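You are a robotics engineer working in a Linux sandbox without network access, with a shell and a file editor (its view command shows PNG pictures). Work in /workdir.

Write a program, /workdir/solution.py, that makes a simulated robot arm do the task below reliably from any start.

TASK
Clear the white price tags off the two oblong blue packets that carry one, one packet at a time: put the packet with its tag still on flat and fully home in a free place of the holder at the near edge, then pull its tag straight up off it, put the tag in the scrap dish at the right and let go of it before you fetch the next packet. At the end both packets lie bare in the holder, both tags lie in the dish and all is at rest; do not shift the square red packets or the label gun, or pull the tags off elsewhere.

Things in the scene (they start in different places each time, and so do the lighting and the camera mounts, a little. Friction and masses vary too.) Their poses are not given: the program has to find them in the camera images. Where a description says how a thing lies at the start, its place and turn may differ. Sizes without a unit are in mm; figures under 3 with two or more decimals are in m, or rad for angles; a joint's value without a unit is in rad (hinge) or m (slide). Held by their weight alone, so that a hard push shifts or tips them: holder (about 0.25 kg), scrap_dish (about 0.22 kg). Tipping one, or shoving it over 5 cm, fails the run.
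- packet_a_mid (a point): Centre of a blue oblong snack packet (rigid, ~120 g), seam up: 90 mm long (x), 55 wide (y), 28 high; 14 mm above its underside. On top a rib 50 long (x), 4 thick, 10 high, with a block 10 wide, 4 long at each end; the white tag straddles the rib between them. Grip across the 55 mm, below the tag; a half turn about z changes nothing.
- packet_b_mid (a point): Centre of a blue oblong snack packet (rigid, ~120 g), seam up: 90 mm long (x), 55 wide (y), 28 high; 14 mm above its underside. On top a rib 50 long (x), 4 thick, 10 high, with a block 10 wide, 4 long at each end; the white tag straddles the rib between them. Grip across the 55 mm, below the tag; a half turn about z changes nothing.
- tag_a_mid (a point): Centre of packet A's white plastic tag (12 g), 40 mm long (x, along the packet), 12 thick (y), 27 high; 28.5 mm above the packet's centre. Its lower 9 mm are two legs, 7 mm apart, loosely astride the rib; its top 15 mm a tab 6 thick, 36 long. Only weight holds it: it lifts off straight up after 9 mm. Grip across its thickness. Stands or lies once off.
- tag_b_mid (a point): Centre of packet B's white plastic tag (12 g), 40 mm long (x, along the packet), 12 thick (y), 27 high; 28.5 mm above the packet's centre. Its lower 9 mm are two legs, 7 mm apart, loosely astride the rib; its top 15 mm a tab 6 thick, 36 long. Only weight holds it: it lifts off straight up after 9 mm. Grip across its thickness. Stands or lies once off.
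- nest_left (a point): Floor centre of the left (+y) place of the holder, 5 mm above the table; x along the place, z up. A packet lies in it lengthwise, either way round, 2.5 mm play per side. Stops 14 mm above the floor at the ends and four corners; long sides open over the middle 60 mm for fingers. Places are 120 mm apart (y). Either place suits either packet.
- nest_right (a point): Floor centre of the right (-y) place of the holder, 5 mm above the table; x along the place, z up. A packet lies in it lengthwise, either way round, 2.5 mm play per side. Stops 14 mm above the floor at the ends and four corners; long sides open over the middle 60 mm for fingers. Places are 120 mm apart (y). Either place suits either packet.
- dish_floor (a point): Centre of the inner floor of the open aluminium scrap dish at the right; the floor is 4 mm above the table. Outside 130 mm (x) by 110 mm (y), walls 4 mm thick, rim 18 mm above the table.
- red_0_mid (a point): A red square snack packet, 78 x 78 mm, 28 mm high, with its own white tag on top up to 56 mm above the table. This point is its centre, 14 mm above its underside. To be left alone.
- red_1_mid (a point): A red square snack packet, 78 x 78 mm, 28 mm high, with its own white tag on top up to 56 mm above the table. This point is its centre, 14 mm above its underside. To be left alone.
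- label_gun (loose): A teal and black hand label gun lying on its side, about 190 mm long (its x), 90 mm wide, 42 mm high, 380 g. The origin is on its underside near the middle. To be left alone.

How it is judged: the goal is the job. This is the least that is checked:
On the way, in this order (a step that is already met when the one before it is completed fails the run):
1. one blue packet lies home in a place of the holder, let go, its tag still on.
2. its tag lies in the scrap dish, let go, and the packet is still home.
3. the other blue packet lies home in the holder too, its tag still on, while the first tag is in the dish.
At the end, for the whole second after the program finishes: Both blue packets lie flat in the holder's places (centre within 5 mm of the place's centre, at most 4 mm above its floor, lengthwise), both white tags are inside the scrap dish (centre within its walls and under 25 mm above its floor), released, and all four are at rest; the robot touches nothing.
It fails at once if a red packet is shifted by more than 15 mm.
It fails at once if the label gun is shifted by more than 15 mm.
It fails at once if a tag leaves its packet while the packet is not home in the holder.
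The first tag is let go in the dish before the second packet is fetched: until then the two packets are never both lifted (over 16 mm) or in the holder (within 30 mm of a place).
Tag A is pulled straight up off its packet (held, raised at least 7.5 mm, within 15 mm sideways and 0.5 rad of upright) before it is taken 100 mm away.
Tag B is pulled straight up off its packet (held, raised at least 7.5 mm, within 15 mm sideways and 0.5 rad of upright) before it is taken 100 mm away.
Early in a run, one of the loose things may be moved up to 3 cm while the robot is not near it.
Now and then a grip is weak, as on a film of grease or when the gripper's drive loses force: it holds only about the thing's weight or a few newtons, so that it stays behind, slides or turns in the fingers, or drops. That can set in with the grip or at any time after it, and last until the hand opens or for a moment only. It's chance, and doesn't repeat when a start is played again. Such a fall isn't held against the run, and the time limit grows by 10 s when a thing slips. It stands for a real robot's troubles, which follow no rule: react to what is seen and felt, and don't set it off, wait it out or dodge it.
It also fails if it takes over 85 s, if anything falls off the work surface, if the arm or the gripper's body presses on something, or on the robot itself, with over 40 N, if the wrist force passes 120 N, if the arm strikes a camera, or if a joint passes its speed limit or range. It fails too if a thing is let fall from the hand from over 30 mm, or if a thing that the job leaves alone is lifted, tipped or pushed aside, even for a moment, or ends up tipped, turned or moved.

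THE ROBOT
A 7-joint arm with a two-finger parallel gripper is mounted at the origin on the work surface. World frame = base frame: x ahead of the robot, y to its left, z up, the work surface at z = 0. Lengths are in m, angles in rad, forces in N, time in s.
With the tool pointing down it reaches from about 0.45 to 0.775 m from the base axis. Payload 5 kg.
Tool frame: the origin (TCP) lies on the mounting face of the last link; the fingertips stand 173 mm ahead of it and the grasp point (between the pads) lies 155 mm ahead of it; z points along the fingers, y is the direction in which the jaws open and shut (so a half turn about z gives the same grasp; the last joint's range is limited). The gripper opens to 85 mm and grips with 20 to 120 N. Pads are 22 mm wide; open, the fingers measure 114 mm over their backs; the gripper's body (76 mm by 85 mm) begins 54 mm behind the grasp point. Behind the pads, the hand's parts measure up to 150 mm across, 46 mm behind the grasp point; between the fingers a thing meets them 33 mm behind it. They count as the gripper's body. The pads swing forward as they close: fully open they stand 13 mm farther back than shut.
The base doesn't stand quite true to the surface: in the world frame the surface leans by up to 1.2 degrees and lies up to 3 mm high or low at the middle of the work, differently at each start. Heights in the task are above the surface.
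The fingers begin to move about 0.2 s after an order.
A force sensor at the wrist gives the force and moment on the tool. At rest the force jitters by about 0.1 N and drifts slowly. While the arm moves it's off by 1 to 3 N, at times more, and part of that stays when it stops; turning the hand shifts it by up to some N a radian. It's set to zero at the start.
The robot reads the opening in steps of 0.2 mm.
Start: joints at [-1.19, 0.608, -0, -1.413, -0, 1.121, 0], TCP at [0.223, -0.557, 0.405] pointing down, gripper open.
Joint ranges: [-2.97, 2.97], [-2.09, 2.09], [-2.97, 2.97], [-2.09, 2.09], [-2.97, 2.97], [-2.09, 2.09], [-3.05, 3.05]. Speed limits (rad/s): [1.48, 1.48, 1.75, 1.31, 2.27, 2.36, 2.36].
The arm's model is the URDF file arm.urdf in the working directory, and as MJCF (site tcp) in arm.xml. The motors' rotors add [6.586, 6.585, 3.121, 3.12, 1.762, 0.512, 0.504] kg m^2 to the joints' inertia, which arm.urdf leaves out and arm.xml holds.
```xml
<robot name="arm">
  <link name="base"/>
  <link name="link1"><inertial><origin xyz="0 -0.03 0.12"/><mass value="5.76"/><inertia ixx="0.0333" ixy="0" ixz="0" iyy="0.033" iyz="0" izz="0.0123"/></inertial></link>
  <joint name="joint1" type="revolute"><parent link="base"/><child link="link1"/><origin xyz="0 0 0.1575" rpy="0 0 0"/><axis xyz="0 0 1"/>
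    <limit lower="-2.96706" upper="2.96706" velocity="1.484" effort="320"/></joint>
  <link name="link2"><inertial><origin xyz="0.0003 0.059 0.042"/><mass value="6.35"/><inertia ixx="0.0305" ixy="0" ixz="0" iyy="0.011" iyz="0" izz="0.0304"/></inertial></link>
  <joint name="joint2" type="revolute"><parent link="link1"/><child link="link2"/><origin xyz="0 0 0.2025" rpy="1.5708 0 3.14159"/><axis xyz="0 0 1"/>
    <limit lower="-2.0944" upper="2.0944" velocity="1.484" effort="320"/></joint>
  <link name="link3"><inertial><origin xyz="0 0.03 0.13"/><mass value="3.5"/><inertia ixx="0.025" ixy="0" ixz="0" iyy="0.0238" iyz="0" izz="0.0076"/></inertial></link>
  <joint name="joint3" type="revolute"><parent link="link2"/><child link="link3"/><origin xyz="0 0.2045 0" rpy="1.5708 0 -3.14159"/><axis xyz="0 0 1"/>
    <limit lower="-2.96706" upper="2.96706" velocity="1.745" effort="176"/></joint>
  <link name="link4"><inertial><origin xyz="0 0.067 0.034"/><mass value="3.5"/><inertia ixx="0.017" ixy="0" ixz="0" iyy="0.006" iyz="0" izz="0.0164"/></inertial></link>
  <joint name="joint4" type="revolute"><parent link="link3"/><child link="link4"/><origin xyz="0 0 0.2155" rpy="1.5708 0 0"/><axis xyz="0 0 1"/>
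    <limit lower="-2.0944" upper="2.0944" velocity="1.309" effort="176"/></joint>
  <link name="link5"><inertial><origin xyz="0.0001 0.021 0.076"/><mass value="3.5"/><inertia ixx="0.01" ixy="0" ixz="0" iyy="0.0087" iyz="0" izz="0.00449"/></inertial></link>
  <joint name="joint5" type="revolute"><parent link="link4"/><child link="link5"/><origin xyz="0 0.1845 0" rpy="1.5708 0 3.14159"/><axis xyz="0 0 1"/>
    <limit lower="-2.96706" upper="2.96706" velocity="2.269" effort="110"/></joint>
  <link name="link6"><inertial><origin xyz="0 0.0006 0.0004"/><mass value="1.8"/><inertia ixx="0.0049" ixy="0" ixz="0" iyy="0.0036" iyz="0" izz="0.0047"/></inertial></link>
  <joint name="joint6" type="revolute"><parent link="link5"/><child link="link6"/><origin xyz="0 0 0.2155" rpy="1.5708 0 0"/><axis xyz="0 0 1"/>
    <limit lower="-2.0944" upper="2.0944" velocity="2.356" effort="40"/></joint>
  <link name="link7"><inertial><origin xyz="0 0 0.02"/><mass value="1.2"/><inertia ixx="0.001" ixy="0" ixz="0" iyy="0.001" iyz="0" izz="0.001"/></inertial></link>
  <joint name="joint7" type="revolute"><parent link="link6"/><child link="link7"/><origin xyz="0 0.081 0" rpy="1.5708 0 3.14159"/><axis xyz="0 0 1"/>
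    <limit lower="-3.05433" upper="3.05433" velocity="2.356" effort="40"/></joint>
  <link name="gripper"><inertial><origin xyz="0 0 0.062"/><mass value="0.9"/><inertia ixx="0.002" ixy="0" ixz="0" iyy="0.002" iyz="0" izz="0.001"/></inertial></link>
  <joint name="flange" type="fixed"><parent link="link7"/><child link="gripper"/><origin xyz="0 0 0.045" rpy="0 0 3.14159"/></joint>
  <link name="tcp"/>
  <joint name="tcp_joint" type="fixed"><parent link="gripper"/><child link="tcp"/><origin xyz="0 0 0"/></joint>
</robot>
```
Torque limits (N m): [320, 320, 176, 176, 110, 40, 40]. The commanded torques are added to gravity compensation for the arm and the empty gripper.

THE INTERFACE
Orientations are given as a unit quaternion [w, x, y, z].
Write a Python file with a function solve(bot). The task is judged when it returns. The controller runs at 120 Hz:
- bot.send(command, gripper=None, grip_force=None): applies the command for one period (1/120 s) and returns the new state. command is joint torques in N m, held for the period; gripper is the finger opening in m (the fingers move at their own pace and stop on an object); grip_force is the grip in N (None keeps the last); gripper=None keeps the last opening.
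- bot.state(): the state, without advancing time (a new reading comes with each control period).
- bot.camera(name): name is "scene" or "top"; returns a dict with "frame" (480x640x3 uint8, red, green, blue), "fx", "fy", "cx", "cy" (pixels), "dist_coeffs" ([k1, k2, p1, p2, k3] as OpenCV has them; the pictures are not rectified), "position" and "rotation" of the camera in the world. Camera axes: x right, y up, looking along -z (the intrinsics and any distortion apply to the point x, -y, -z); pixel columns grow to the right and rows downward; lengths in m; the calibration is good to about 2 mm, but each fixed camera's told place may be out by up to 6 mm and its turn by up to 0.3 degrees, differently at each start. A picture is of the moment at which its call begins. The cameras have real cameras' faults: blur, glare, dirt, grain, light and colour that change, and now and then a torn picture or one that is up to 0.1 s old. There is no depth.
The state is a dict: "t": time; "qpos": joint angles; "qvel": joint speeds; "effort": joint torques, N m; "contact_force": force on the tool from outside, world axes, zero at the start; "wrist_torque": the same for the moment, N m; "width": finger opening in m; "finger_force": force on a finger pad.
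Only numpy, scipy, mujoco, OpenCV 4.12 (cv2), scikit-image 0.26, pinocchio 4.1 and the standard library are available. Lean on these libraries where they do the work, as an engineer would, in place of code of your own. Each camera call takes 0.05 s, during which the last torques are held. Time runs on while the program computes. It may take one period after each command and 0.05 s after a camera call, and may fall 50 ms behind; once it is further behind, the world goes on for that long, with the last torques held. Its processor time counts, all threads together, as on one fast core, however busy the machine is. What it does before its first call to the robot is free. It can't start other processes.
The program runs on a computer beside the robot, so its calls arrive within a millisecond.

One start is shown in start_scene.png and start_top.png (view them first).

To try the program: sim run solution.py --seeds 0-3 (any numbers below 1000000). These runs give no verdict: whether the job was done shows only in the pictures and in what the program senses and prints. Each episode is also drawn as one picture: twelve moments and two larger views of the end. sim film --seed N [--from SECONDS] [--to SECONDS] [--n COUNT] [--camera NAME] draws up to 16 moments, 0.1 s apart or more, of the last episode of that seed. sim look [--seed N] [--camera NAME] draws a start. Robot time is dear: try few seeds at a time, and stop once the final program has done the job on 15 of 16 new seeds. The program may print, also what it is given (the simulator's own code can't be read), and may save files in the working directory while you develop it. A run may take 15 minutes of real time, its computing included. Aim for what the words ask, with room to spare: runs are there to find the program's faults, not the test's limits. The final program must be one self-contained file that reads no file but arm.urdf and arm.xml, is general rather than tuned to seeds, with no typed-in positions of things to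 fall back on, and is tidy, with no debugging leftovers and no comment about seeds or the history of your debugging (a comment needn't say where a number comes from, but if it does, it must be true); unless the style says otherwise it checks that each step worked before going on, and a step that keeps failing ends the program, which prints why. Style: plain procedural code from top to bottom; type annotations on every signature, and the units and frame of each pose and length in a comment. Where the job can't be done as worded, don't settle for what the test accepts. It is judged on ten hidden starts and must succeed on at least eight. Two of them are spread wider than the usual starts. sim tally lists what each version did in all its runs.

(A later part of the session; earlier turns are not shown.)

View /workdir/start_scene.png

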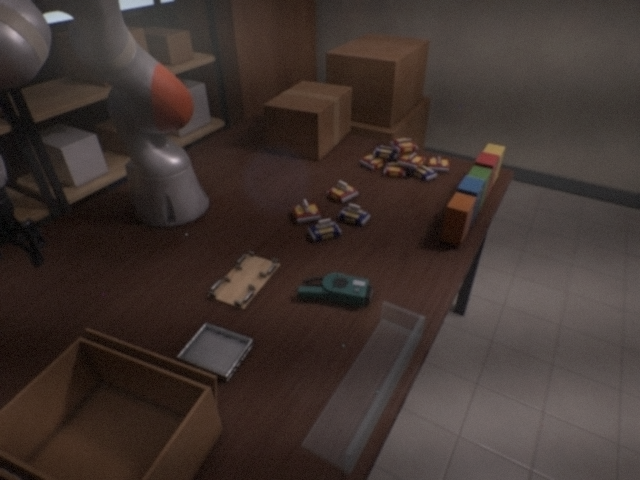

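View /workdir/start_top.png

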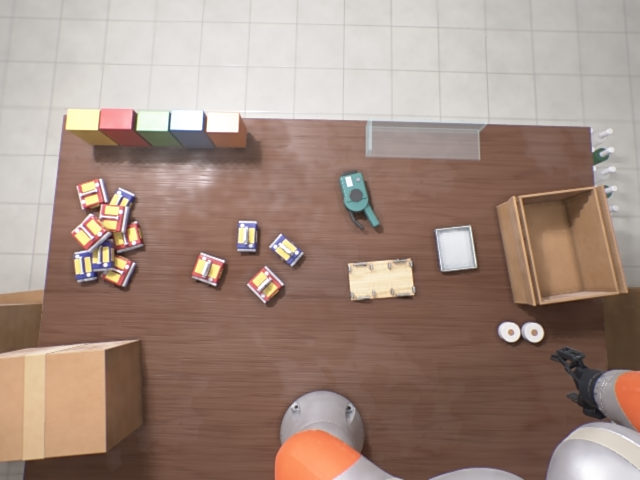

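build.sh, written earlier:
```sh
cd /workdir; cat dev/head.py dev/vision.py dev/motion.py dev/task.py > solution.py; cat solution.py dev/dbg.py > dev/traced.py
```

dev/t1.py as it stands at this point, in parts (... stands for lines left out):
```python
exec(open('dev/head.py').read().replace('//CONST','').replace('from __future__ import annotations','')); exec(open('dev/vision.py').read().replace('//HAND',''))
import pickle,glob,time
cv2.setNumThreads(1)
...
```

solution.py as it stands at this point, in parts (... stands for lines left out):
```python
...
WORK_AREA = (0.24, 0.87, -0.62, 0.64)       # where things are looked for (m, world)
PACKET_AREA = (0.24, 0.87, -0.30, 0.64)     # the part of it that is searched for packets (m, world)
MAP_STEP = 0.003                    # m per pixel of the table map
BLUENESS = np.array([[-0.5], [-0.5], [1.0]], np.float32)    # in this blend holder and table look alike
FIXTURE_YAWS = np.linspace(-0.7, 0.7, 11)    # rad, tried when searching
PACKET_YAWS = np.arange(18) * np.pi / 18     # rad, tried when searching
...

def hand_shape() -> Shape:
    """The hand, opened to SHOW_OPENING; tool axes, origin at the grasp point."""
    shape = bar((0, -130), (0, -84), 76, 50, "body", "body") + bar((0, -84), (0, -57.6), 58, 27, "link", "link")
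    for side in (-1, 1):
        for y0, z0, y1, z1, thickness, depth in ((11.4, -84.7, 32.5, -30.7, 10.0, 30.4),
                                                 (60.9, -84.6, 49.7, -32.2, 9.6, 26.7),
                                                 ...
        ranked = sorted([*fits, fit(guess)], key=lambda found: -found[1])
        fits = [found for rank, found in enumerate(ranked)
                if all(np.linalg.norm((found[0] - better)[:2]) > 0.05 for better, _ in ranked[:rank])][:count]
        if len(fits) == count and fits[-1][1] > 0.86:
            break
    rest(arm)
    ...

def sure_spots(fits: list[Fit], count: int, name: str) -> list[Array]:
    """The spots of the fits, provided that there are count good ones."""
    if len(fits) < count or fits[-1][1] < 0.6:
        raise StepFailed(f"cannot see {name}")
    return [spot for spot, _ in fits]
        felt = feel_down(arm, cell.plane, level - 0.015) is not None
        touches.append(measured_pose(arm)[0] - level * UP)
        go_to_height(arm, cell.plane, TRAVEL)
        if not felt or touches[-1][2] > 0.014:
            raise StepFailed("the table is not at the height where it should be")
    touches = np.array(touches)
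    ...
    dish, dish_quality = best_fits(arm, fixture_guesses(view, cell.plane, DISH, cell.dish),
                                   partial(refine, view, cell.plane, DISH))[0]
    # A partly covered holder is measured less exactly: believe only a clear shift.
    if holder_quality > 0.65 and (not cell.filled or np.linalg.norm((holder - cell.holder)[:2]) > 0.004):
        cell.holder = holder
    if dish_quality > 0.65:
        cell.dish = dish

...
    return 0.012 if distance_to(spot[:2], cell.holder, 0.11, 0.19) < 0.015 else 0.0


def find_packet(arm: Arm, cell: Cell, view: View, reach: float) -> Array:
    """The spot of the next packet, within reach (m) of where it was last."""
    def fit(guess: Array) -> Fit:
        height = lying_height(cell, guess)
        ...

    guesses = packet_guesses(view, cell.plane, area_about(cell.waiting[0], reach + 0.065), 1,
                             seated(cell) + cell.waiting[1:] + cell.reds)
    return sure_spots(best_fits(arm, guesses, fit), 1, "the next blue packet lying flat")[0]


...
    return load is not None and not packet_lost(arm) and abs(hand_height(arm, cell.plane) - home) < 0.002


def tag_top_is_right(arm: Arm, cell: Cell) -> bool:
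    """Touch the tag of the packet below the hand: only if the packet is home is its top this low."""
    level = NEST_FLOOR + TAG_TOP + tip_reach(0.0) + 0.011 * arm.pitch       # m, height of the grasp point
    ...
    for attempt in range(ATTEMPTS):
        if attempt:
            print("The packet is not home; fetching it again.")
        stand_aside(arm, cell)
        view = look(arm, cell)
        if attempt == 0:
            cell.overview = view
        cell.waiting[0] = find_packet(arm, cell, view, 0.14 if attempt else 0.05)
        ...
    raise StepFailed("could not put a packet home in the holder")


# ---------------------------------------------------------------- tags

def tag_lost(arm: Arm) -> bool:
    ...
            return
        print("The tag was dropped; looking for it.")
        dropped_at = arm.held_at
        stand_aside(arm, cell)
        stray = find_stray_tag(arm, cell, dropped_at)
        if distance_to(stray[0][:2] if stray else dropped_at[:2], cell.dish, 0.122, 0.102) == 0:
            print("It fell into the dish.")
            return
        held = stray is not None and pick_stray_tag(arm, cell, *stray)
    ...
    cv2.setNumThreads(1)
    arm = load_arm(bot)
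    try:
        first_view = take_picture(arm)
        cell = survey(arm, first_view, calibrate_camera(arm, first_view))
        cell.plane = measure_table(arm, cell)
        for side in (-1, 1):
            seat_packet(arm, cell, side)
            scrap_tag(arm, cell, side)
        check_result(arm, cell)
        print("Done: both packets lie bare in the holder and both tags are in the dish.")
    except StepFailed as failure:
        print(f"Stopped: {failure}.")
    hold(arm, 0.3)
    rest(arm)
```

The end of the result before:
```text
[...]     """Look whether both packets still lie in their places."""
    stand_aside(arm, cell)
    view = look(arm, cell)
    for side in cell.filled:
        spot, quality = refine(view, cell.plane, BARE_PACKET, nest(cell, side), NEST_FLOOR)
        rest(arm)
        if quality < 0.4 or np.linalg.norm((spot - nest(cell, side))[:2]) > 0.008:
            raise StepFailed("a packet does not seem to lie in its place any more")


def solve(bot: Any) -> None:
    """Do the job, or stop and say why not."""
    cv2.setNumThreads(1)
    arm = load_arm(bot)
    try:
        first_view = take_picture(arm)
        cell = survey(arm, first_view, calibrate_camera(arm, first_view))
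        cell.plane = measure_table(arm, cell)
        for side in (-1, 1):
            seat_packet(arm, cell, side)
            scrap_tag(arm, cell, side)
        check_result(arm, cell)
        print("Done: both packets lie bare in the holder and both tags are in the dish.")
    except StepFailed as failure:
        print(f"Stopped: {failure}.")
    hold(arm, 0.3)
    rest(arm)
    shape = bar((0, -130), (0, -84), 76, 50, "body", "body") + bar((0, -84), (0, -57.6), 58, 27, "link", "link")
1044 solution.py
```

```bash
cd /workdir; python3 - <<'E'
exec(open('dev/ed.py').read())
h='dev/head.py';v='dev/vision.py';t='dev/task.py';m='dev/motion.py'
sub(v,('"body", "body") + bar(','"body", "body")\n    shape += bar('))
between(t,'def tag_top_is_right','# ---------------------------------------------------------------- tags','''def feel_tag_top(arm: Arm, cell: Cell) -> float | None:
    """How much higher (m) the tag below the hand stands than on a packet that is home; None if no tag."""
    level = NEST_FLOOR + TAG_TOP + tip_reach(0.0) + 0.011 * arm.pitch       # m, height of the grasp point
    go_to_height(arm, cell.plane, level + 0.022)
    set_fingers(arm, 0.0)
    felt = feel_down(arm, cell.plane, level - 0.004, 3.0) is not None
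    excess = hand_height(arm, cell.plane) - level
    go_to_height(arm, cell.plane, TRAVEL)
    set_fingers(arm, 0.03)
    return excess if felt else None


def place_packet(arm: Arm, cell: Cell, side: int) -> bool:
    """Try once to put the next packet into a place and let go; return whether it is home."""
    height = lying_height(cell, cell.waiting[0])
    arrived = carry_packet(arm, cell, height, side)
    felt_home = arrived and push_home(arm, cell) and height == 0
    set_down = not packet_lost(arm)
    set_fingers(arm, PACKET_WIDTH + 0.015)
    if felt_home or not arrived:
        return felt_home
    excess = feel_tag_top(arm, cell)
    if excess is None and set_down:
        raise StepFailed("a packet has lost its tag on the way to the holder")
    return excess is not None and excess < 0.0025


def seat_packet(arm: Arm, cell: Cell, side: int) -> None:
    """Put the next packet home in a place. Ends with the open fingers in line with its tag."""
    for attempt in range(ATTEMPTS):
        stand_aside(arm, cell)
        view = look(arm, cell)
        if attempt == 0:
            cell.overview = view
        spot, quality = find_packet(arm, cell, view, 0.14 if attempt else 0.05)
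        if quality < FAIR_FIT:
            print("The next packet is not to be seen lying flat.")
            continue
        cell.waiting[0] = spot
        follow_fixtures(arm, cell, view)
        if place_packet(arm, cell, side):
            cell.waiting.pop(0)
            cell.filled.append(side)
            return
        print("The packet slipped or did not go home.")
    raise StepFailed(f"no packet went home in the holder in {ATTEMPTS} attempts")


''')
sub(t,('reach: float) -> Array:\n    """The spot of the next packet,','reach: float) -> Fit:\n    """The best fit for the next packet,'),
('sure_spots(best_fits(arm, guesses, fit), 1, "the next blue packet lying flat")[0]','best_fits(arm, guesses, fit)[0]'),
("fits[-1][1] > 0.86","fits[-1][1] > GOOD_FIT"),("fits[-1][1] < 0.6:","fits[-1][1] < FAIR_FIT:"),
("holder_quality > 0.65","holder_quality > FAIR_FIT"),("dish_quality > 0.65","dish_quality > FAIR_FIT"),
("touches[-1][2] > 0.014","touches[-1][2] > 0.017"),
('print("It fell into the dish.")','print("It lies in the dish." if stray else "It fell over the dish and is seen nowhere else.")'),
('''        first_view = take_picture(arm)
        cell = survey(arm, first_view, calibrate_camera(arm, first_view))
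        cell.plane = measure_table(arm, cell)
''','''        cell = get_bearings(arm)
'''),
("def nest(",'''def get_bearings(arm: Arm) -> Cell:
    """Correct the camera, find the things and measure the table."""
    start_pos, start_rot = arm.pos, arm.rot     # m and axes, world: clear of the camera's view
    view = take_picture(arm)
    correction = calibrate_camera(arm, view)
    try:
        cell = survey(arm, view, correction)
    except StepFailed as failure:
        print(f"Looking once more: {failure}.")
        move(arm, start_pos, start_rot)
        cell = survey(arm, take_picture(arm), correction)
    cell.plane = measure_table(arm, cell)
    return cell


def nest('''),
("both packets lie bare in the holder and both tags are in the dish.","both packets are seen in the holder and both tags went into the dish."),
("    stand_aside(arm, cell)\n    view = look(arm, cell)\n    for side","    stand_aside(arm, cell)\n    view = look(arm, cell)\n    for side"),
("    except StepFailed as failure:\n        print(f\"Stopped: {failure}.\")\n    hold(arm, 0.3)\n","    except StepFailed as failure:\n        print(f\"Stopped: {failure}.\")\n"))
sub(h,("BLUENESS =","FAIR_FIT, GOOD_FIT = 0.62, 0.86     # fit qualities: to be believed; not worth bettering\nBLUENESS ="))
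E
sh dev/build.sh; python3 -m pyflakes solution.py 2>&1 | head; awk 'length>110' solution.py; sed -n '125,720p' solution.py
```

```bash
cd /workdir; sim run solution.py --seeds 1000-1007
```

```text

def surface_point(plane: Array, spot: Array, height: float = 0.0) -> Array:
    """The point (m, world) at a height (m) over the spot."""
    return np.array([spot[0], spot[1], plane @ [1.0, spot[0], spot[1]] + height])


def surface_axes(plane: Array, yaw: float) -> Array:
    """Axes (world) of a thing lying flat on the table, turned by yaw (rad)."""
    return pin.exp3(np.array([plane[2], -plane[1], 0.0])) @ turn_z(yaw)


def beside(spot: Array, along: float, across: float) -> Array:
    """The spot moved along its own x and y (m)."""
    return spot + turn_z(spot[2]) @ [along, across, 0.0]


def patch(x: float, y: float, length: float, width: float, z: float, paint: str) -> Shape:
    """A level rectangle about (x, y, z); all in mm, in the thing's own frame."""
    corners = [(x + i * length / 2, y + j * width / 2, z)
               for i, j in ((-1, -1), (1, -1), (1, 1), (-1, 1))]
    return [(np.array(corners) / 1000, paint)]


def block(x: float, y: float, length: float, width: float, low: float, high: float,
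          paint: str, side_paint: str) -> Shape:
    """The four sides and the top of a box about (x, y); all in mm, in the thing's own frame."""
    foot = patch(x, y, length, width, low, paint)[0][0]
    top = patch(x, y, length, width, high, paint)[0][0]
    sides = [(np.array([foot[i - 1], foot[i], top[i], top[i - 1]]), f"{side_paint} {i}")
             for i in range(4)]
    return sides + [(top, paint)]


def packet_shape(length: float, width: float, colour: str, tagged: bool = True) -> Shape:
    """A printed packet (mm); the origin is under its centre."""
    *flanks, top = block(0, 0, length - 11, width, 0, 25, "shoulder", "flank")
    shape = flanks + [(face, "label") for face, _ in block(0, 0, 36, width, 10, 22, "", "")[1:4:2]]
    for end in (-1, 1):
        shape += block(end * (length / 2 - 2.7), 0, 5.4, width, 13, 18, "crimp", "crimp")
    shape += [top] + patch(0, 0, length - 17, width - 3, 28, colour)
    shape += patch(0, 0, 47, width - 5.4, 28, "yellow")
    for end in (-1, 1):
        shape += patch(end * length / 3, end * 14, 10.3, 10.3, 28, "white")
    shape += block(0, 0, 52, 8.5, 28, 38, "stop", "rib")
    if tagged:
        shape += block(0, 0, 40, 12, 29, 41, "tag", "tag") + block(0, 0, 36, 6, 41, 56, "tag", "tag")
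    return shape


def holder_shape() -> Shape:
    """The holder's plate and stops; the origin is under its centre."""
    shape = block(0, 0, 110, 190, 0, 5, "wood", "edge")
    for end in (-1, 1):
        for nest in (-60, 60):
            shape += block(end * 50, nest, 5, 40, 5, 19, "stop", "stop")
            for side in (-1, 1):
                shape += block(end * 38, nest + side * 32.5, 16, 5, 5, 19, "stop", "stop")
    return shape


def dish_shape() -> Shape:
    """The scrap dish; the origin is under its centre."""
    shape = patch(0, 0, 130, 110, 4, "floor")
    for side in (-1, 1):
        shape += block(side * 63, 0, 4, 110, 0, 18, "rim", "wall")
        shape += block(0, side * 53, 130, 4, 0, 18, "rim", "wall")
    return shape


def bar(start: tuple[float, float], end: tuple[float, float], thickness: float, depth: float,
        paint: str, flat_paint: str) -> Shape:
    """A link of the hand between two (y, z) points; mm, tool axes, origin at the grasp point."""
    length = float(np.linalg.norm(np.subtract(end, start)))
    dy, dz = np.subtract(end, start) / length
    axes = np.array([[0, 0, 1], [dy, -dz, 0], [dz, dy, 0]])
    middle = np.append(0, np.add(start, end)) / 2000
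    faces = [corners for corners, _ in block(0, 0, length, thickness, -depth / 2, depth / 2, "", "")]
    faces.append(faces[-1][::-1] * [1, 1, -1])
    return [(corners @ axes.T + middle, paint if i < 4 else flat_paint) for i, corners in enumerate(faces)]


def hand_shape() -> Shape:
    """The hand, opened to SHOW_OPENING; tool axes, origin at the grasp point."""
    shape = bar((0, -130), (0, -84), 76, 50, "body", "body")
    shape += bar((0, -84), (0, -57.6), 58, 27, "link", "link")
    for side in (-1, 1):
        for y0, z0, y1, z1, thickness, depth in ((11.4, -84.7, 32.5, -30.7, 10.0, 30.4),
                                                 (60.9, -84.6, 49.7, -32.2, 9.6, 26.7),
                                                 (42.4, -37.4, 31.7, -16.0, 11.6, 16.1),
                                                 (24.6, -94.6, 59.3, -72.9, 8.7, 12.7)):
            shape += bar((side * y0, z0), (side * y1, z1), thickness, depth, "link", "link")
        shape += bar((side * 29.3, -22), (side * 29.3, 15.4), 7.3, 22, "link", "pad")
    return shape


def tip_reach(opening: float) -> float:
    """How far (m) the fingertips stand ahead of the grasp point at an opening (m)."""
    return float(np.sqrt(0.0575 ** 2 - (opening / 2 - 0.0057) ** 2) - 0.039)


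HAND = hand_shape()
WRIST = np.array([[x, y, z] for x in (-0.04, 0.04) for y in (-0.09, 0.09)      # m, same frame as HAND
                  for z in (-0.115, -0.2)])
BLUE_PACKET = packet_shape(90, 55, "blue")
BARE_PACKET = packet_shape(90, 55, "blue", tagged=False)
SHINING_PACKET = packet_shape(90, 55, "white")      # a blue one that mirrors a lamp
RED_PACKET = packet_shape(78, 78, "red")
HOLDER = holder_shape()
DISH = dish_shape()


# ---------------------------------------------------------------- vision

def mend_highlights(image: Array) -> Array:
    """Paint white the garish blotches that the camera makes of its very brightest highlights."""
    darkest, brightest = image.min(axis=2), image.max(axis=2)
    _, regions, stats, _ = cv2.connectedComponentsWithStats((darkest < 235).astype(np.uint8), connectivity=4)
    blotches = [region for region in np.unique(regions[(brightest > 245) & (darkest < 15)])
                if stats[region, cv2.CC_STAT_AREA] < 1200]      # px: islands in the white
    return np.where(np.isin(regions, blotches)[..., None], 255, image)


def project(view: View, points: Array) -> Array:
    """Pixel positions of points (m, world)."""
    local = (points.reshape(-1, 3) - view.pos) @ view.rot
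    pixels, _ = cv2.projectPoints(local, np.zeros(3), np.zeros(3), view.matrix, view.distortion)
    return pixels.reshape(*points.shape[:-1], 2)


def corners_at(shape: Shape, plane: Array, spot: Array, height: float = 0.0) -> Array:
    """Corners (m, world) of the faces of a shape lying at the spot, at a height (m)."""
    own = np.array([corners for corners, _ in shape])
    return own @ surface_axes(plane, spot[2]).T + surface_point(plane, spot, height)


def area_about(spot: Array, reach: float) -> Area:
    """The square that extends reach (m) from the spot."""
    return spot[0] - reach, spot[0] + reach, spot[1] - reach, spot[1] + reach


def table_map(view: View, plane: Array, area: Area, height: float) -> Array:
    """The area redrawn at a height (m): columns run along world x, rows along world y."""
    origin = surface_point(plane, np.array([area[0], area[2]]), height)
    to_ray = view.rot.T @ np.column_stack([MAP_STEP * np.array([1, 0, plane[1]]),
                                           MAP_STEP * np.array([0, 1, plane[2]]), origin - view.pos])
    size = round((area[1] - area[0]) / MAP_STEP), round((area[3] - area[2]) / MAP_STEP)
    maps = cv2.initUndistortRectifyMap(view.matrix, view.distortion, np.eye(3),
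                                       np.linalg.inv(to_ray), size, cv2.CV_32FC1)
    picture = cv2.remap(view.image, *maps, cv2.INTER_LINEAR, borderMode=cv2.BORDER_REPLICATE)
    return cv2.GaussianBlur(picture, (0, 0), 0.8)


def map_points(area: Area, picture: Array) -> Array:
    """x and y (m, world) of every pixel of a table map."""
    rows, columns = np.indices(picture.shape[:2])
    return np.dstack([area[0] + MAP_STEP * columns, area[2] + MAP_STEP * rows])


def distance_to(points: Array, spot: Array, length: float, width: float) -> Array:
    """Distance (m) of points (x, y in m, world) from a rectangle (m) lying at the spot; 0 inside."""
    local = (points - spot[:2]) @ turn_z(spot[2])[:2, :2]
    return np.linalg.norm(np.maximum(np.abs(local) - [length / 2, width / 2], 0), axis=-1)


def template(shape: Shape, yaw: float) -> Array:
    """The shape seen from straight above, turned by yaw (rad), at the table map's scale."""
    flat = [((corners @ turn_z(yaw).T)[:, :2] / MAP_STEP, paint)
            for corners, paint in shape if paint in PAINT]
    half = np.ceil(np.max([np.abs(corners).max(axis=0) for corners, _ in flat], axis=0)).astype(int) + 3
    picture = np.full((4 * (2 * half[1] + 1), 4 * (2 * half[0] + 1), 3), PAINT["table"], np.uint8)
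    for corners, paint in flat:
        cv2.fillConvexPoly(picture, np.round(4 * (corners + half) + 1.5).astype(np.int32), PAINT[paint])
    picture = cv2.resize(picture, None, fx=0.25, fy=0.25, interpolation=cv2.INTER_AREA)
    return cv2.GaussianBlur(picture.astype(np.float32), (0, 0), 1.0)


def search(view: View, plane: Array, area: Area, shape: Shape, yaws: Array, count: int = 1,
           avoid: Sequence[Array] = (), mix: Array = np.eye(3, dtype=np.float32)) -> list[Array]:
    """Rough spots at which the shape best matches the picture, best first, away from those to avoid.

    The columns of mix are the blends of red, green and blue that are compared.
    """
    height = next(corners[0, 2] for corners, paint in shape if paint in PAINT)
    picture = table_map(view, plane, area, height)
    picture = (picture - cv2.blur(picture, (81, 81))) @ mix     # evens out glare
    points = map_points(area, picture)
    scores = np.full((len(yaws), *picture.shape[:2]), -1.0, np.float32)
    for score, yaw in zip(scores, yaws):
        pattern = template(shape, yaw) @ mix
        rows, columns = pattern.shape[0] // 2, pattern.shape[1] // 2
        score[rows:-rows, columns:-columns] = cv2.matchTemplate(picture, pattern, cv2.TM_CCOEFF_NORMED)
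    best, spots = scores.max(axis=0), []
    for _ in range(count):
        for spot in [*avoid, *spots]:
            best[np.linalg.norm(points - spot[:2], axis=-1) < 0.05] = -1.0
        column, row = cv2.minMaxLoc(best)[3]
        spots.append(np.append(points[row, column], yaws[scores[:, row, column].argmax()]))
    return spots


def coverage(faces: Array, paints: Array, size: Array) -> Array:
    """Share of each pixel that each paint covers; faces are corner pixels, paint 0 is the background."""
    fine = 6
    labels = np.zeros((size[1] * fine, size[0] * fine), np.uint8)
    first, second = faces[:, 2] - faces[:, 0], faces[:, 3] - faces[:, 1]
    facing = first[:, 0] * second[:, 1] < first[:, 1] * second[:, 0]
    for corners, paint in zip(faces[facing], paints[facing]):
        fixed = np.round(16 * ((corners + 0.5) * fine - 0.5)).astype(np.int32)
        cv2.fillConvexPoly(labels, fixed, int(paint), shift=4)
    shares = [cv2.resize(cv2.compare(labels, paint, cv2.CMP_EQ), tuple(size), interpolation=cv2.INTER_AREA)
              for paint in range(paints.max() + 1)]
    return cv2.GaussianBlur(np.dstack(shares).astype(np.float32) / 255, (0, 0), 1.0)


def fit_picture(view: View, shape: Shape, pixels_of: Callable[[Array], Array], unknowns: int,
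                hidden: Sequence[Array] = (), backdrop: Array | None = None) -> tuple[Array, float]:
    """Shift a drawing of the shape until it fits the picture, whatever colours the light gives it.

    pixels_of(shift) gives the faces' corner pixels; one unit of shift is about one pixel.
    Pixels within the hidden clouds (m, world) are left out. backdrop is the picture without the
    thing, if there is one. Returns the shift and the share of the contrast that is explained.
    """
    paints = np.unique([paint for _, paint in shape], return_inverse=True)[1] + 1
    start = pixels_of(np.zeros(unknowns))
    low = np.maximum(np.floor(start.min(axis=(0, 1))).astype(int) - 8, 0)
    high = np.minimum(np.ceil(start.max(axis=(0, 1))).astype(int) + 9, view.image.shape[1::-1])
    window = np.s_[low[1]:high[1], low[0]:high[0]]
    outline = (coverage(start - low, paints, high - low)[..., 0] < 0.5).astype(np.uint8)
    used = cv2.dilate(outline, cv2.getStructuringElement(cv2.MORPH_ELLIPSE, (11, 11)))
    for cloud in hidden:
        hull = cv2.convexHull(np.round(project(view, cloud).reshape(-1, 2) - low).astype(np.int32))
        cv2.fillConvexPoly(used, hull, 0)
    rows, columns = np.nonzero(used)
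    seen = cv2.GaussianBlur(view.image[window], (0, 0), 0.8)[rows, columns].astype(float)
    slopes = np.column_stack([rows - rows.mean(), columns - columns.mean()]) / 30
    behind = np.zeros((len(rows), 0))
    if backdrop is not None:
        behind = cv2.GaussianBlur(backdrop[window], (0, 0), 0.8)[rows, columns] / 100

    def misfit(shift: Array) -> Array:
        shares = coverage(pixels_of(shift) - low, paints, high - low)[rows, columns]
        basis = np.hstack([shares, slopes, shares[:, :1] * slopes, shares[:, :1] * behind])
        colours = np.linalg.solve(basis.T @ basis + 0.01 * np.eye(basis.shape[1]), basis.T @ seen)
        return (basis @ colours - seen).ravel()

    def slope(shift: Array) -> Array:
        return (approx_fprime(shift, misfit, 0.3) + approx_fprime(shift, misfit, -0.3)) / 2

    trend = np.column_stack([np.ones(len(rows)), slopes])
    contrast = np.std(seen - trend @ np.linalg.lstsq(trend, seen, rcond=None)[0]) + 1e-3
    result = least_squares(misfit, np.zeros(unknowns), slope, loss="soft_l1", f_scale=0.3 * contrast,
                           xtol=0.03, ftol=2e-3, max_nfev=8)
    return result.x, float(1 - np.mean(result.fun ** 2) / contrast ** 2)


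def refine(view: View, plane: Array, shape: Shape, spot: Array, height: float = 0.0,
           hidden: Sequence[Array] = (), backdrop: Array | None = None) -> Fit:
    """The exact spot of a thing lying near the given one at a height (m), and the fit's quality."""
    unit = np.array([0.003, 0.003, 0.05])       # m, m, rad
    for _ in range(3):
        shift, quality = fit_picture(
            view, shape, lambda s: project(view, corners_at(shape, plane, spot + s * unit, height)),
            3, hidden, backdrop)
        spot = spot + shift * unit
        if np.abs(shift).max() < 0.5:
            break
    return spot, quality


def shows_blue_print(view: View, plane: Array, spot: Array) -> bool:
    """Whether what lies at the spot has a blue packet's colours: some yellow, some bluer, no red."""
    area = area_about(spot, 0.06)
    picture = table_map(view, plane, area, 0.028)
    red, green, blue = picture[distance_to(map_points(area, picture), spot, 0.080, 0.050) == 0].T
    yellow_to_blue = np.ptp(np.percentile(green - blue, [5, 95]))
    return bool(yellow_to_blue > 30 and np.percentile(red - green, 90) < 0.45 * yellow_to_blue)


def refine_packet(view: View, plane: Array, spot: Array, height: float = 0.0,
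                  backdrop: Array | None = None) -> Fit:
    """Like refine, for a blue packet; the quality is 0 if the colours are those of something else."""
    spot, quality = refine(view, plane, BLUE_PACKET, spot, height, backdrop=backdrop)
    return spot, quality if shows_blue_print(view, plane, spot) else 0.0


def packet_guesses(view: View, plane: Array, area: Area, count: int,
                   avoid: Sequence[Array]) -> Iterator[Array]:
    """Rough spots for count blue packets in the area, the likeliest first."""
    plain = search(view, plane, area, BLUE_PACKET, PACKET_YAWS, count, avoid)
    yield from plain
    yield from search(view, plane, area, BLUE_PACKET, PACKET_YAWS, count, avoid, BLUENESS)
    yield from search(view, plane, area, SHINING_PACKET, PACKET_YAWS, 2 * count - 1, avoid)
    for spot in plain:
        yield from (beside(spot, along, 0.0) for along in (-0.01, 0.01))


def fixture_guesses(view: View, plane: Array, shape: Shape, last: Array) -> Iterator[Array]:
    """Rough spots for the holder or the dish, which may have been moved a little from its last spot."""
    yield last
    yield from search(view, plane, area_about(last, 0.16), shape, last[2] + np.linspace(-0.3, 0.3, 7))


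def gun_pixels(picture: Array) -> Array:
    """Mask of the label gun in a table map: what is teal, and what is black close to that."""
    smooth = cv2.blur(picture, (3, 3))
    teal = smooth[..., 1] - smooth[..., 0] > 10
    near = cv2.distanceTransform((~teal).astype(np.uint8), cv2.DIST_L2, 5) * MAP_STEP < 0.06
    return teal | (near & (picture[..., 0] < 0.65 * np.median(picture[..., 0])))


def corrected(view: View, correction: Array) -> View:
    """The view with its camera shifted (m) and turned (rad) in the world frame."""
    return replace(view, pos=view.pos + correction[:3], rot=pin.exp3(correction[3:]) @ view.rot)

# ---------------------------------------------------------------- arm motion

def load_arm(bot: Any) -> Arm:
    """Load the model and take the present joint angles as the first set point."""
    model = mujoco.MjModel.from_xml_path("arm.xml")
    model.opt.gravity[:] = 0        # the robot adds gravity compensation itself
    model.opt.disableflags |= mujoco.mjtDisableBit.mjDSBL_CONSTRAINT
    state = bot.state()
    arm = Arm(bot, model, mujoco.MjData(model), state, np.array(state["qpos"]))
    arm.pos, arm.rot, _ = kinematics(arm, arm.q)
    return arm


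def kinematics(arm: Arm, q: Array) -> tuple[Array, Array, Array]:
    """Grasp point (m, world), tool axes (world) and 6x7 Jacobian at joint angles q (rad)."""
    model, data = arm.model, arm.data
    data.qpos[:] = q
    mujoco.mj_kinematics(model, data)
    mujoco.mj_comPos(model, data)
    rot = data.site_xmat[0].reshape(3, 3).copy()
    pos = data.site_xpos[0] + GRASP_POINT * rot[:, 2]
    jac = np.zeros((6, 7))
    mujoco.mj_jac(model, data, jac[:3], jac[3:], pos, model.site_bodyid[0])
    return pos, rot, jac


def measured_pose(arm: Arm) -> tuple[Array, Array]:
    """Grasp point (m, world) and tool axes (world) from the joint encoders."""
    return kinematics(arm, arm.state["qpos"])[:2]


def ik_step(arm: Arm, q: Array, pos: Array, rot: Array) -> Array:
    """One damped Newton step (rad) towards the pose (m, world), keeping the elbow up."""
    now, axes, jac = kinematics(arm, q)
    error = np.concatenate([pos - now, pin.log3(rot @ axes.T)])
    inverse = jac.T @ np.linalg.inv(jac @ jac.T + 1e-5 * np.eye(6))
    posture = np.array([0, 0, -min(4 * np.linalg.norm(error), 0.5) * q[2], 0, 0, 0, 0])
    step = inverse @ (error - jac @ posture) + posture
    return np.clip(q + step, -JOINT_RANGE, JOINT_RANGE) - q


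def tick(arm: Arm, pos: Array, rot: Array) -> None:
    """Track the grasp point pos (m, world) and tool axes rot (world) for one period."""
    step = ik_step(arm, arm.q, pos, rot)
    speed = step / DT / max(1.0, np.max(np.abs(step) / DT / (0.85 * JOINT_SPEED)))
    accel = np.clip((speed - arm.speed) / DT, -12.0, 12.0)
    error = arm.q - arm.state["qpos"]
    arm.integral = np.clip(arm.integral + KI * DT * error, -KI_LIMIT, KI_LIMIT)
    arm.data.qpos[:] = arm.state["qpos"]
    arm.data.qvel[:] = arm.speed
    arm.data.qacc[:] = accel + KP * error + KD * (arm.speed - arm.state["qvel"]) + arm.integral
    mujoco.mj_inverse(arm.model, arm.data)
    arm.q, arm.speed, arm.pos, arm.rot = arm.q + speed * DT, speed, pos, rot
    arm.torque = np.clip(arm.data.qfrc_inverse, -JOINT_TORQUE, JOINT_TORQUE)
    arm.state = arm.bot.send(arm.torque, gripper=arm.opening, grip_force=arm.grip)
    if arm.state["width"] > arm.opening + 0.003:
        arm.held_at = pos


def hold(arm: Arm, seconds: float) -> Array:
    """Stand still; return the mean force (N) and moment (N m) on the tool, world axes."""
    readings = []
    for _ in range(max(1, round(seconds / DT))):
        tick(arm, arm.pos, arm.rot)
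        readings.append(np.concatenate([arm.state["contact_force"], arm.state["wrist_torque"]]))
    return np.mean(readings, axis=0)


def rest(arm: Arm) -> None:
    """Settle, then leave the motors at their mean torque, so the arm stays put while we compute."""
    arm.state = arm.bot.state()
    for _ in range(72):
        if np.abs(arm.q - arm.state["qpos"]).max() < 4e-4 and np.abs(arm.state["qvel"]).max() < 0.008:
            break
        tick(arm, arm.pos, arm.rot)
    torques = []
    for _ in range(12):
        tick(arm, arm.pos, arm.rot)
        torques.append(arm.torque)
    arm.state = arm.bot.send(np.mean(torques, axis=0))


def move(arm: Arm, pos: Array, rot: Array, pace: float = 1.0,
         stop: Callable[[], bool] | None = None) -> bool:
    """Move the grasp point to pos (m, world) on an arc about the base; False if stop() cut it short."""
    start, start_rot = arm.pos, arm.rot
    first = np.array([np.hypot(*start[:2]), np.arctan2(start[1], start[0]), start[2]])
    last = np.array([np.hypot(*pos[:2]), np.arctan2(pos[1], pos[0]), pos[2]])
    turn = pin.log3(turn_z(first[1] - last[1]) @ rot @ start_rot.T)

    def pose_at(share: float) -> tuple[Array, Array]:
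        radius, azimuth, height = first + share * (last - first)
        return (np.array([radius * np.cos(azimuth), radius * np.sin(azimuth), height]),
                turn_z(azimuth - first[1]) @ pin.exp3(share * turn) @ start_rot)

    def progress(phase: float) -> float:
        return phase - np.sin(2 * np.pi * phase) / (2 * np.pi)

    q, at_limit = arm.q, 0.0        # s the move would take with one joint peaking at its limit
    for phase in np.linspace(0.05, 1.0, 20):
        step = ik_step(arm, q, *pose_at(progress(phase)))
        q, at_limit = q + step, max(at_limit, 20 * np.max(np.abs(step) / JOINT_SPEED))
    seconds = max(at_limit / 0.75, 1.2 * np.sqrt(np.abs(q - arm.q).max()),
                  1.7 * np.sqrt(np.linalg.norm(pos - start)), 0.1) / pace
    for phase in np.linspace(0.0, 1.0, int(seconds / DT) + 2)[1:]:
        tick(arm, *pose_at(progress(phase)))
        if stop is not None and stop():
            return False
    return True


def take_picture(arm: Arm) -> View:
    """The median of three pictures from the top camera, with its pose as told."""
    hold(arm, 0.05)
    rest(arm)
    shots = [arm.bot.camera("top") for _ in range(3)]
    told = shots[0]
    first, second, third = (shot["frame"] for shot in shots)
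    median = np.maximum(np.minimum(first, second), np.minimum(np.maximum(first, second), third))
    arm.state = arm.bot.state()
    return View(mend_highlights(median).astype(np.float32),
                np.array([[told["fx"], 0, told["cx"]], [0, told["fy"], told["cy"]], [0, 0, 1]]),
                np.array(told["dist_coeffs"]), np.array(told["position"]),
                Rotation.from_quat(told["rotation"], scalar_first=True).as_matrix() @ np.diag([1, -1, -1]))


def hand_down(plane: Array, yaw: float) -> Array:
    """Tool axes (world) square to the table, with the jaws shutting across the direction yaw (rad)."""
    return surface_axes(plane, yaw) @ np.diag([1.0, -1.0, -1.0])


def handy_yaw(spot: Array, wrist: float = 0.0) -> float:
    """The spot's yaw (rad), give or take a half turn, that leaves the last joint nearest to wrist (rad)."""
    ideal = np.arctan2(spot[1], spot[0]) - wrist
    return float(ideal + (spot[2] - ideal + np.pi / 2) % np.pi - np.pi / 2)


def lean_needed(wrist: Array) -> float:
    """How far (rad) the hand must lean outwards if its wrist would be at this point (m, world)."""
    return max(0.0, WRIST_NEAREST - float(np.hypot(*wrist[:2]))) / WRIST_BACK


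def go_over(arm: Arm, plane: Array, spot: Array, height: float, yaw: float) -> None:
    """Bring the grasp point to a height (m) on the table's normal through the spot, hand at yaw (rad)."""
    pos = surface_point(plane, spot) + height * surface_axes(plane, 0.0)[:, 2]
    rot = hand_down(plane, yaw) @ pin.exp3(np.array([0.0, -arm.pitch, 0.0]))
    sideways = np.cross(UP, pos) / np.hypot(*pos[:2])
    move(arm, pos, pin.exp3(lean_needed(pos - WRIST_BACK * rot[:, 2]) * sideways) @ rot)


def hand_height(arm: Arm, plane: Array) -> float:
    """Measured height (m) of the grasp point."""
    pos = measured_pose(arm)[0]
    return float(pos[2] - surface_point(plane, pos)[2])


def go_to_height(arm: Arm, plane: Array, height: float, pace: float = 1.0,
                 stop: Callable[[], bool] | None = None) -> bool:
    """Move square to the table until the grasp point is at a height (m)."""
    rise = surface_point(plane, arm.pos, height)[2] - arm.pos[2]
    return move(arm, arm.pos + rise * surface_axes(plane, 0.0)[:, 2], arm.rot, pace, stop)


def lower(arm: Arm, plane: Array, height: float, pace: float = 0.7) -> bool:
    """Go down to a height (m) through free air; back off and return False on a bump or a drop."""
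    free = hold(arm, 0.04)[2]
    least = arm.state["width"] - 0.004 if arm.state["finger_force"] > 5.0 else 0.0      # m, opening

    def trouble() -> bool:
        return arm.state["contact_force"][2] > free + 9.0 or arm.state["width"] < least

    if go_to_height(arm, plane, height, pace, trouble):
        return True
    go_to_height(arm, plane, hand_height(arm, plane) + 0.003)
    return False


def feel_down(arm: Arm, plane: Array, lowest: float, force: float = 5.0) -> Array | None:
    """Creep down until something pushes back with a force (N), at most to the height lowest (m).

    Returns the force (N) and moment (N m) of the contact in world axes, or None if there was none.
    """
    free = hold(arm, 0.1)
    normal, speed = surface_axes(plane, 0.0)[:, 2], 0.0     # world; m/s
    while hand_height(arm, plane) > lowest:
        speed = min(speed + 0.3 * DT, 0.025)
        tick(arm, arm.pos - speed * DT * normal, arm.rot)
        if arm.state["contact_force"][2] > free[2] + force:
            hold(arm, 0.04)
            load = hold(arm, 0.08) - free
            if load[2] > 0.4 * force:
                return load
            speed = 0.0
    return None


def set_fingers(arm: Arm, opening: float) -> float:
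    """Order an opening (m), wait until the fingers stand still, and return the opening reached (m)."""
    arm.opening = opening
    hold(arm, 0.3)
    for _ in range(30):
        before = arm.state["width"]
        hold(arm, 0.07)
        if abs(arm.state["width"] - before) < 0.0005:
            break
    return float(arm.state["width"])


# ---------------------------------------------------------------- getting to know the workplace

def calibrate_camera(arm: Arm, empty: View) -> Array:
    """Correction of the camera's told pose (m, rad, world), from where it sees the fingers."""
    arm.opening = SHOW_OPENING
    own = np.array([corners for corners, _ in HAND])
    points, pixels, weights = [], [], []
    for x, y, lean in SHOW_POSES:
        rot = (turn_z(np.arctan2(y, x)) @ pin.exp3(np.array([-lean, 0.0, 0.0]))
               @ hand_down(np.zeros(3), np.pi / 2))
        move(arm, np.array([x, y, 0.11]), rot)
        view = take_picture(arm)
        drawn = project(view, own @ rot.T + arm.pos)
        guess = pixels[-1] - project(view, points[-1]) if points else np.zeros(2)
        shift, quality = fit_picture(view, HAND, lambda s: drawn + guess + s, 2,
                                     [WRIST @ rot.T + arm.pos], empty.image)
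        if quality > 0.4 and np.linalg.norm(guess + shift) < 7:
            points.append(arm.pos - 0.03 * rot[:, 2])
            pixels.append(project(view, points[-1]) + guess + shift)
            weights.append(1 / (0.1 + 0.8 * (1 - quality)))     # 1/px
        rest(arm)
    if not points:
        raise StepFailed("cannot see the fingers in the top camera")
    spread = np.repeat([0.003, 0.0025], 3)      # m and rad: how far out the told pose usually is

    def misfit(scaled: Array) -> Array:
        errors = project(corrected(empty, scaled * spread), np.array(points)) - pixels
        return np.concatenate([(errors * np.array(weights)[:, None]).ravel(), scaled])

    return least_squares(misfit, np.zeros(6)).x * spread


def look(arm: Arm, cell: Cell) -> View:
    """A picture with the corrected camera pose."""
    return corrected(take_picture(arm), cell.correction)


def best_fits(arm: Arm, guesses: Iterable[Array], fit: Callable[[Array], Fit], count: int = 1) -> list[Fit]:
    """Fit guessed spots until count different ones fit well; return the best. Steadies the arm meanwhile."""
    fits: list[Fit] = []
    for guess in guesses:
        rest(arm)
        ranked = sorted([*fits, fit(guess)], key=lambda found: -found[1])
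        fits = [found for rank, found in enumerate(ranked)
                if all(np.linalg.norm((found[0] - better)[:2]) > 0.05 for better, _ in ranked[:rank])][:count]
        if len(fits) == count and fits[-1][1] > GOOD_FIT:
            break
    rest(arm)
    return fits


def sure_spots(fits: list[Fit], count: int, name: str) -> list[Array]:
    """The spots of the fits, provided that there are count good ones."""
    if len(fits) < count or fits[-1][1] < FAIR_FIT:
        raise StepFailed(f"cannot see {name}")
    return [spot for spot, _ in fits]


def survey(arm: Arm, view: View, correction: Array) -> Cell:
    """Find the holder, the dish and the packets, taking the table as level for now."""
    view, level = corrected(view, correction), np.zeros(3)
    guesses = search(view, level, WORK_AREA, HOLDER, FIXTURE_YAWS, 6)
    holder, = sure_spots(best_fits(arm, guesses, partial(refine, view, level, HOLDER)), 1, "the holder")
    taken = [beside(holder, 0.0, side * NEST_SIDE) for side in (-1, 0, 1)]
    guesses = search(view, level, WORK_AREA, DISH, FIXTURE_YAWS, 6, taken)
    dish, = sure_spots(best_fits(arm, guesses, partial(refine, view, level, DISH)), 1, "the dish")
    guesses = packet_guesses(view, level, PACKET_AREA, 2, [*taken, dish])
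    blues = sure_spots(best_fits(arm, guesses, partial(refine_packet, view, level), 2), 2, "two blue packets")
    blues.sort(key=lambda spot: np.linalg.norm((spot - holder)[:2]))
    reds = search(view, level, PACKET_AREA, RED_PACKET, PACKET_YAWS, 2, [*taken, dish, *blues])
    rest(arm)
    return Cell(correction, view, level, holder, dish, blues, reds)
```

```text
seed 1000: ran (52.52 s, 3.24 s of it while the program computed)
  peaks (forces smoothed over 0.04 s; joint_speed as a share of its limit): {'wrist_N': 13.47, 'joint_speed': 0.82}
  printed:
    Done: both packets are seen in the holder and both tags went into the dish.
seed 1001: ran (19.66 s, 4.2 s of it while the program computed)
  peaks (forces smoothed over 0.04 s; joint_speed as a share of its limit): {'wrist_N': 6.35, 'joint_speed': 0.79}
  printed:
    Looking once more: cannot see the dish.
    Stopped: cannot see the dish.
seed 1002: ran (66.36 s, 3.45 s of it while the program computed)
  peaks (forces smoothed over 0.04 s; joint_speed as a share of its limit): {'wrist_N': 15.95, 'joint_speed': 0.81}
  printed:
    The packet slipped or did not go home.
    Done: both packets are seen in the holder and both tags went into the dish.
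seed 1003: ran (52.65 s, 2.74 s of it while the program computed)
  peaks (forces smoothed over 0.04 s; joint_speed as a share of its limit): {'wrist_N': 11.44, 'joint_speed': 0.8}
  printed:
    The tag slipped; gripping it again.
    Done: both packets are seen in the holder and both tags went into the dish.
seed 1004: ran (52.96 s, 2.92 s of it while the program computed)
  peaks (forces smoothed over 0.04 s; joint_speed as a share of its limit): {'wrist_N': 14.92, 'joint_speed': 0.79}
  printed:
    Done: both packets are seen in the holder and both tags went into the dish.
seed 1005: ran (64.36 s, 3.76 s of it while the program computed)
  peaks (forces smoothed over 0.04 s; joint_speed as a share of its limit): {'wrist_N': 18.71, 'joint_speed': 0.78}
  printed:
    The packet slipped or did not go home.
    The tag slipped; gripping it again.
    Done: both packets are seen in the holder and both tags went into the dish.
seed 1006: ran (51.25 s, 2.35 s of it while the program computed)
  peaks (forces smoothed over 0.04 s; joint_speed as a share of its limit): {'wrist_N': 14.37, 'joint_speed': 0.83}
  printed:
    Done: both packets are seen in the holder and both tags went into the dish.
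seed 1007: ran (52.03 s, 3.3 s of it while the program computed)
  peaks (forces smoothed over 0.04 s; joint_speed as a share of its limit): {'wrist_N': 16.22, 'joint_speed': 0.8}
  printed:
    Done: both packets are seen in the holder and both tags went into the dish.
seed 1000 drawn, picture: /workdir/pics/film_38_1000.png
seed 1001 drawn, picture: /workdir/pics/film_38_1001.png
seed 1002 drawn, picture: /workdir/pics/film_38_1002.png
seed 1003 drawn, picture: /workdir/pics/film_38_1003.png
seed 1004 drawn, picture: /workdir/pics/film_38_1004.png
seed 1005 drawn, picture: /workdir/pics/film_38_1005.png
seed 1006 drawn, picture: /workdir/pics/film_38_1006.png
seed 1007 drawn, picture: /workdir/pics/film_38_1007.png
8 run
```

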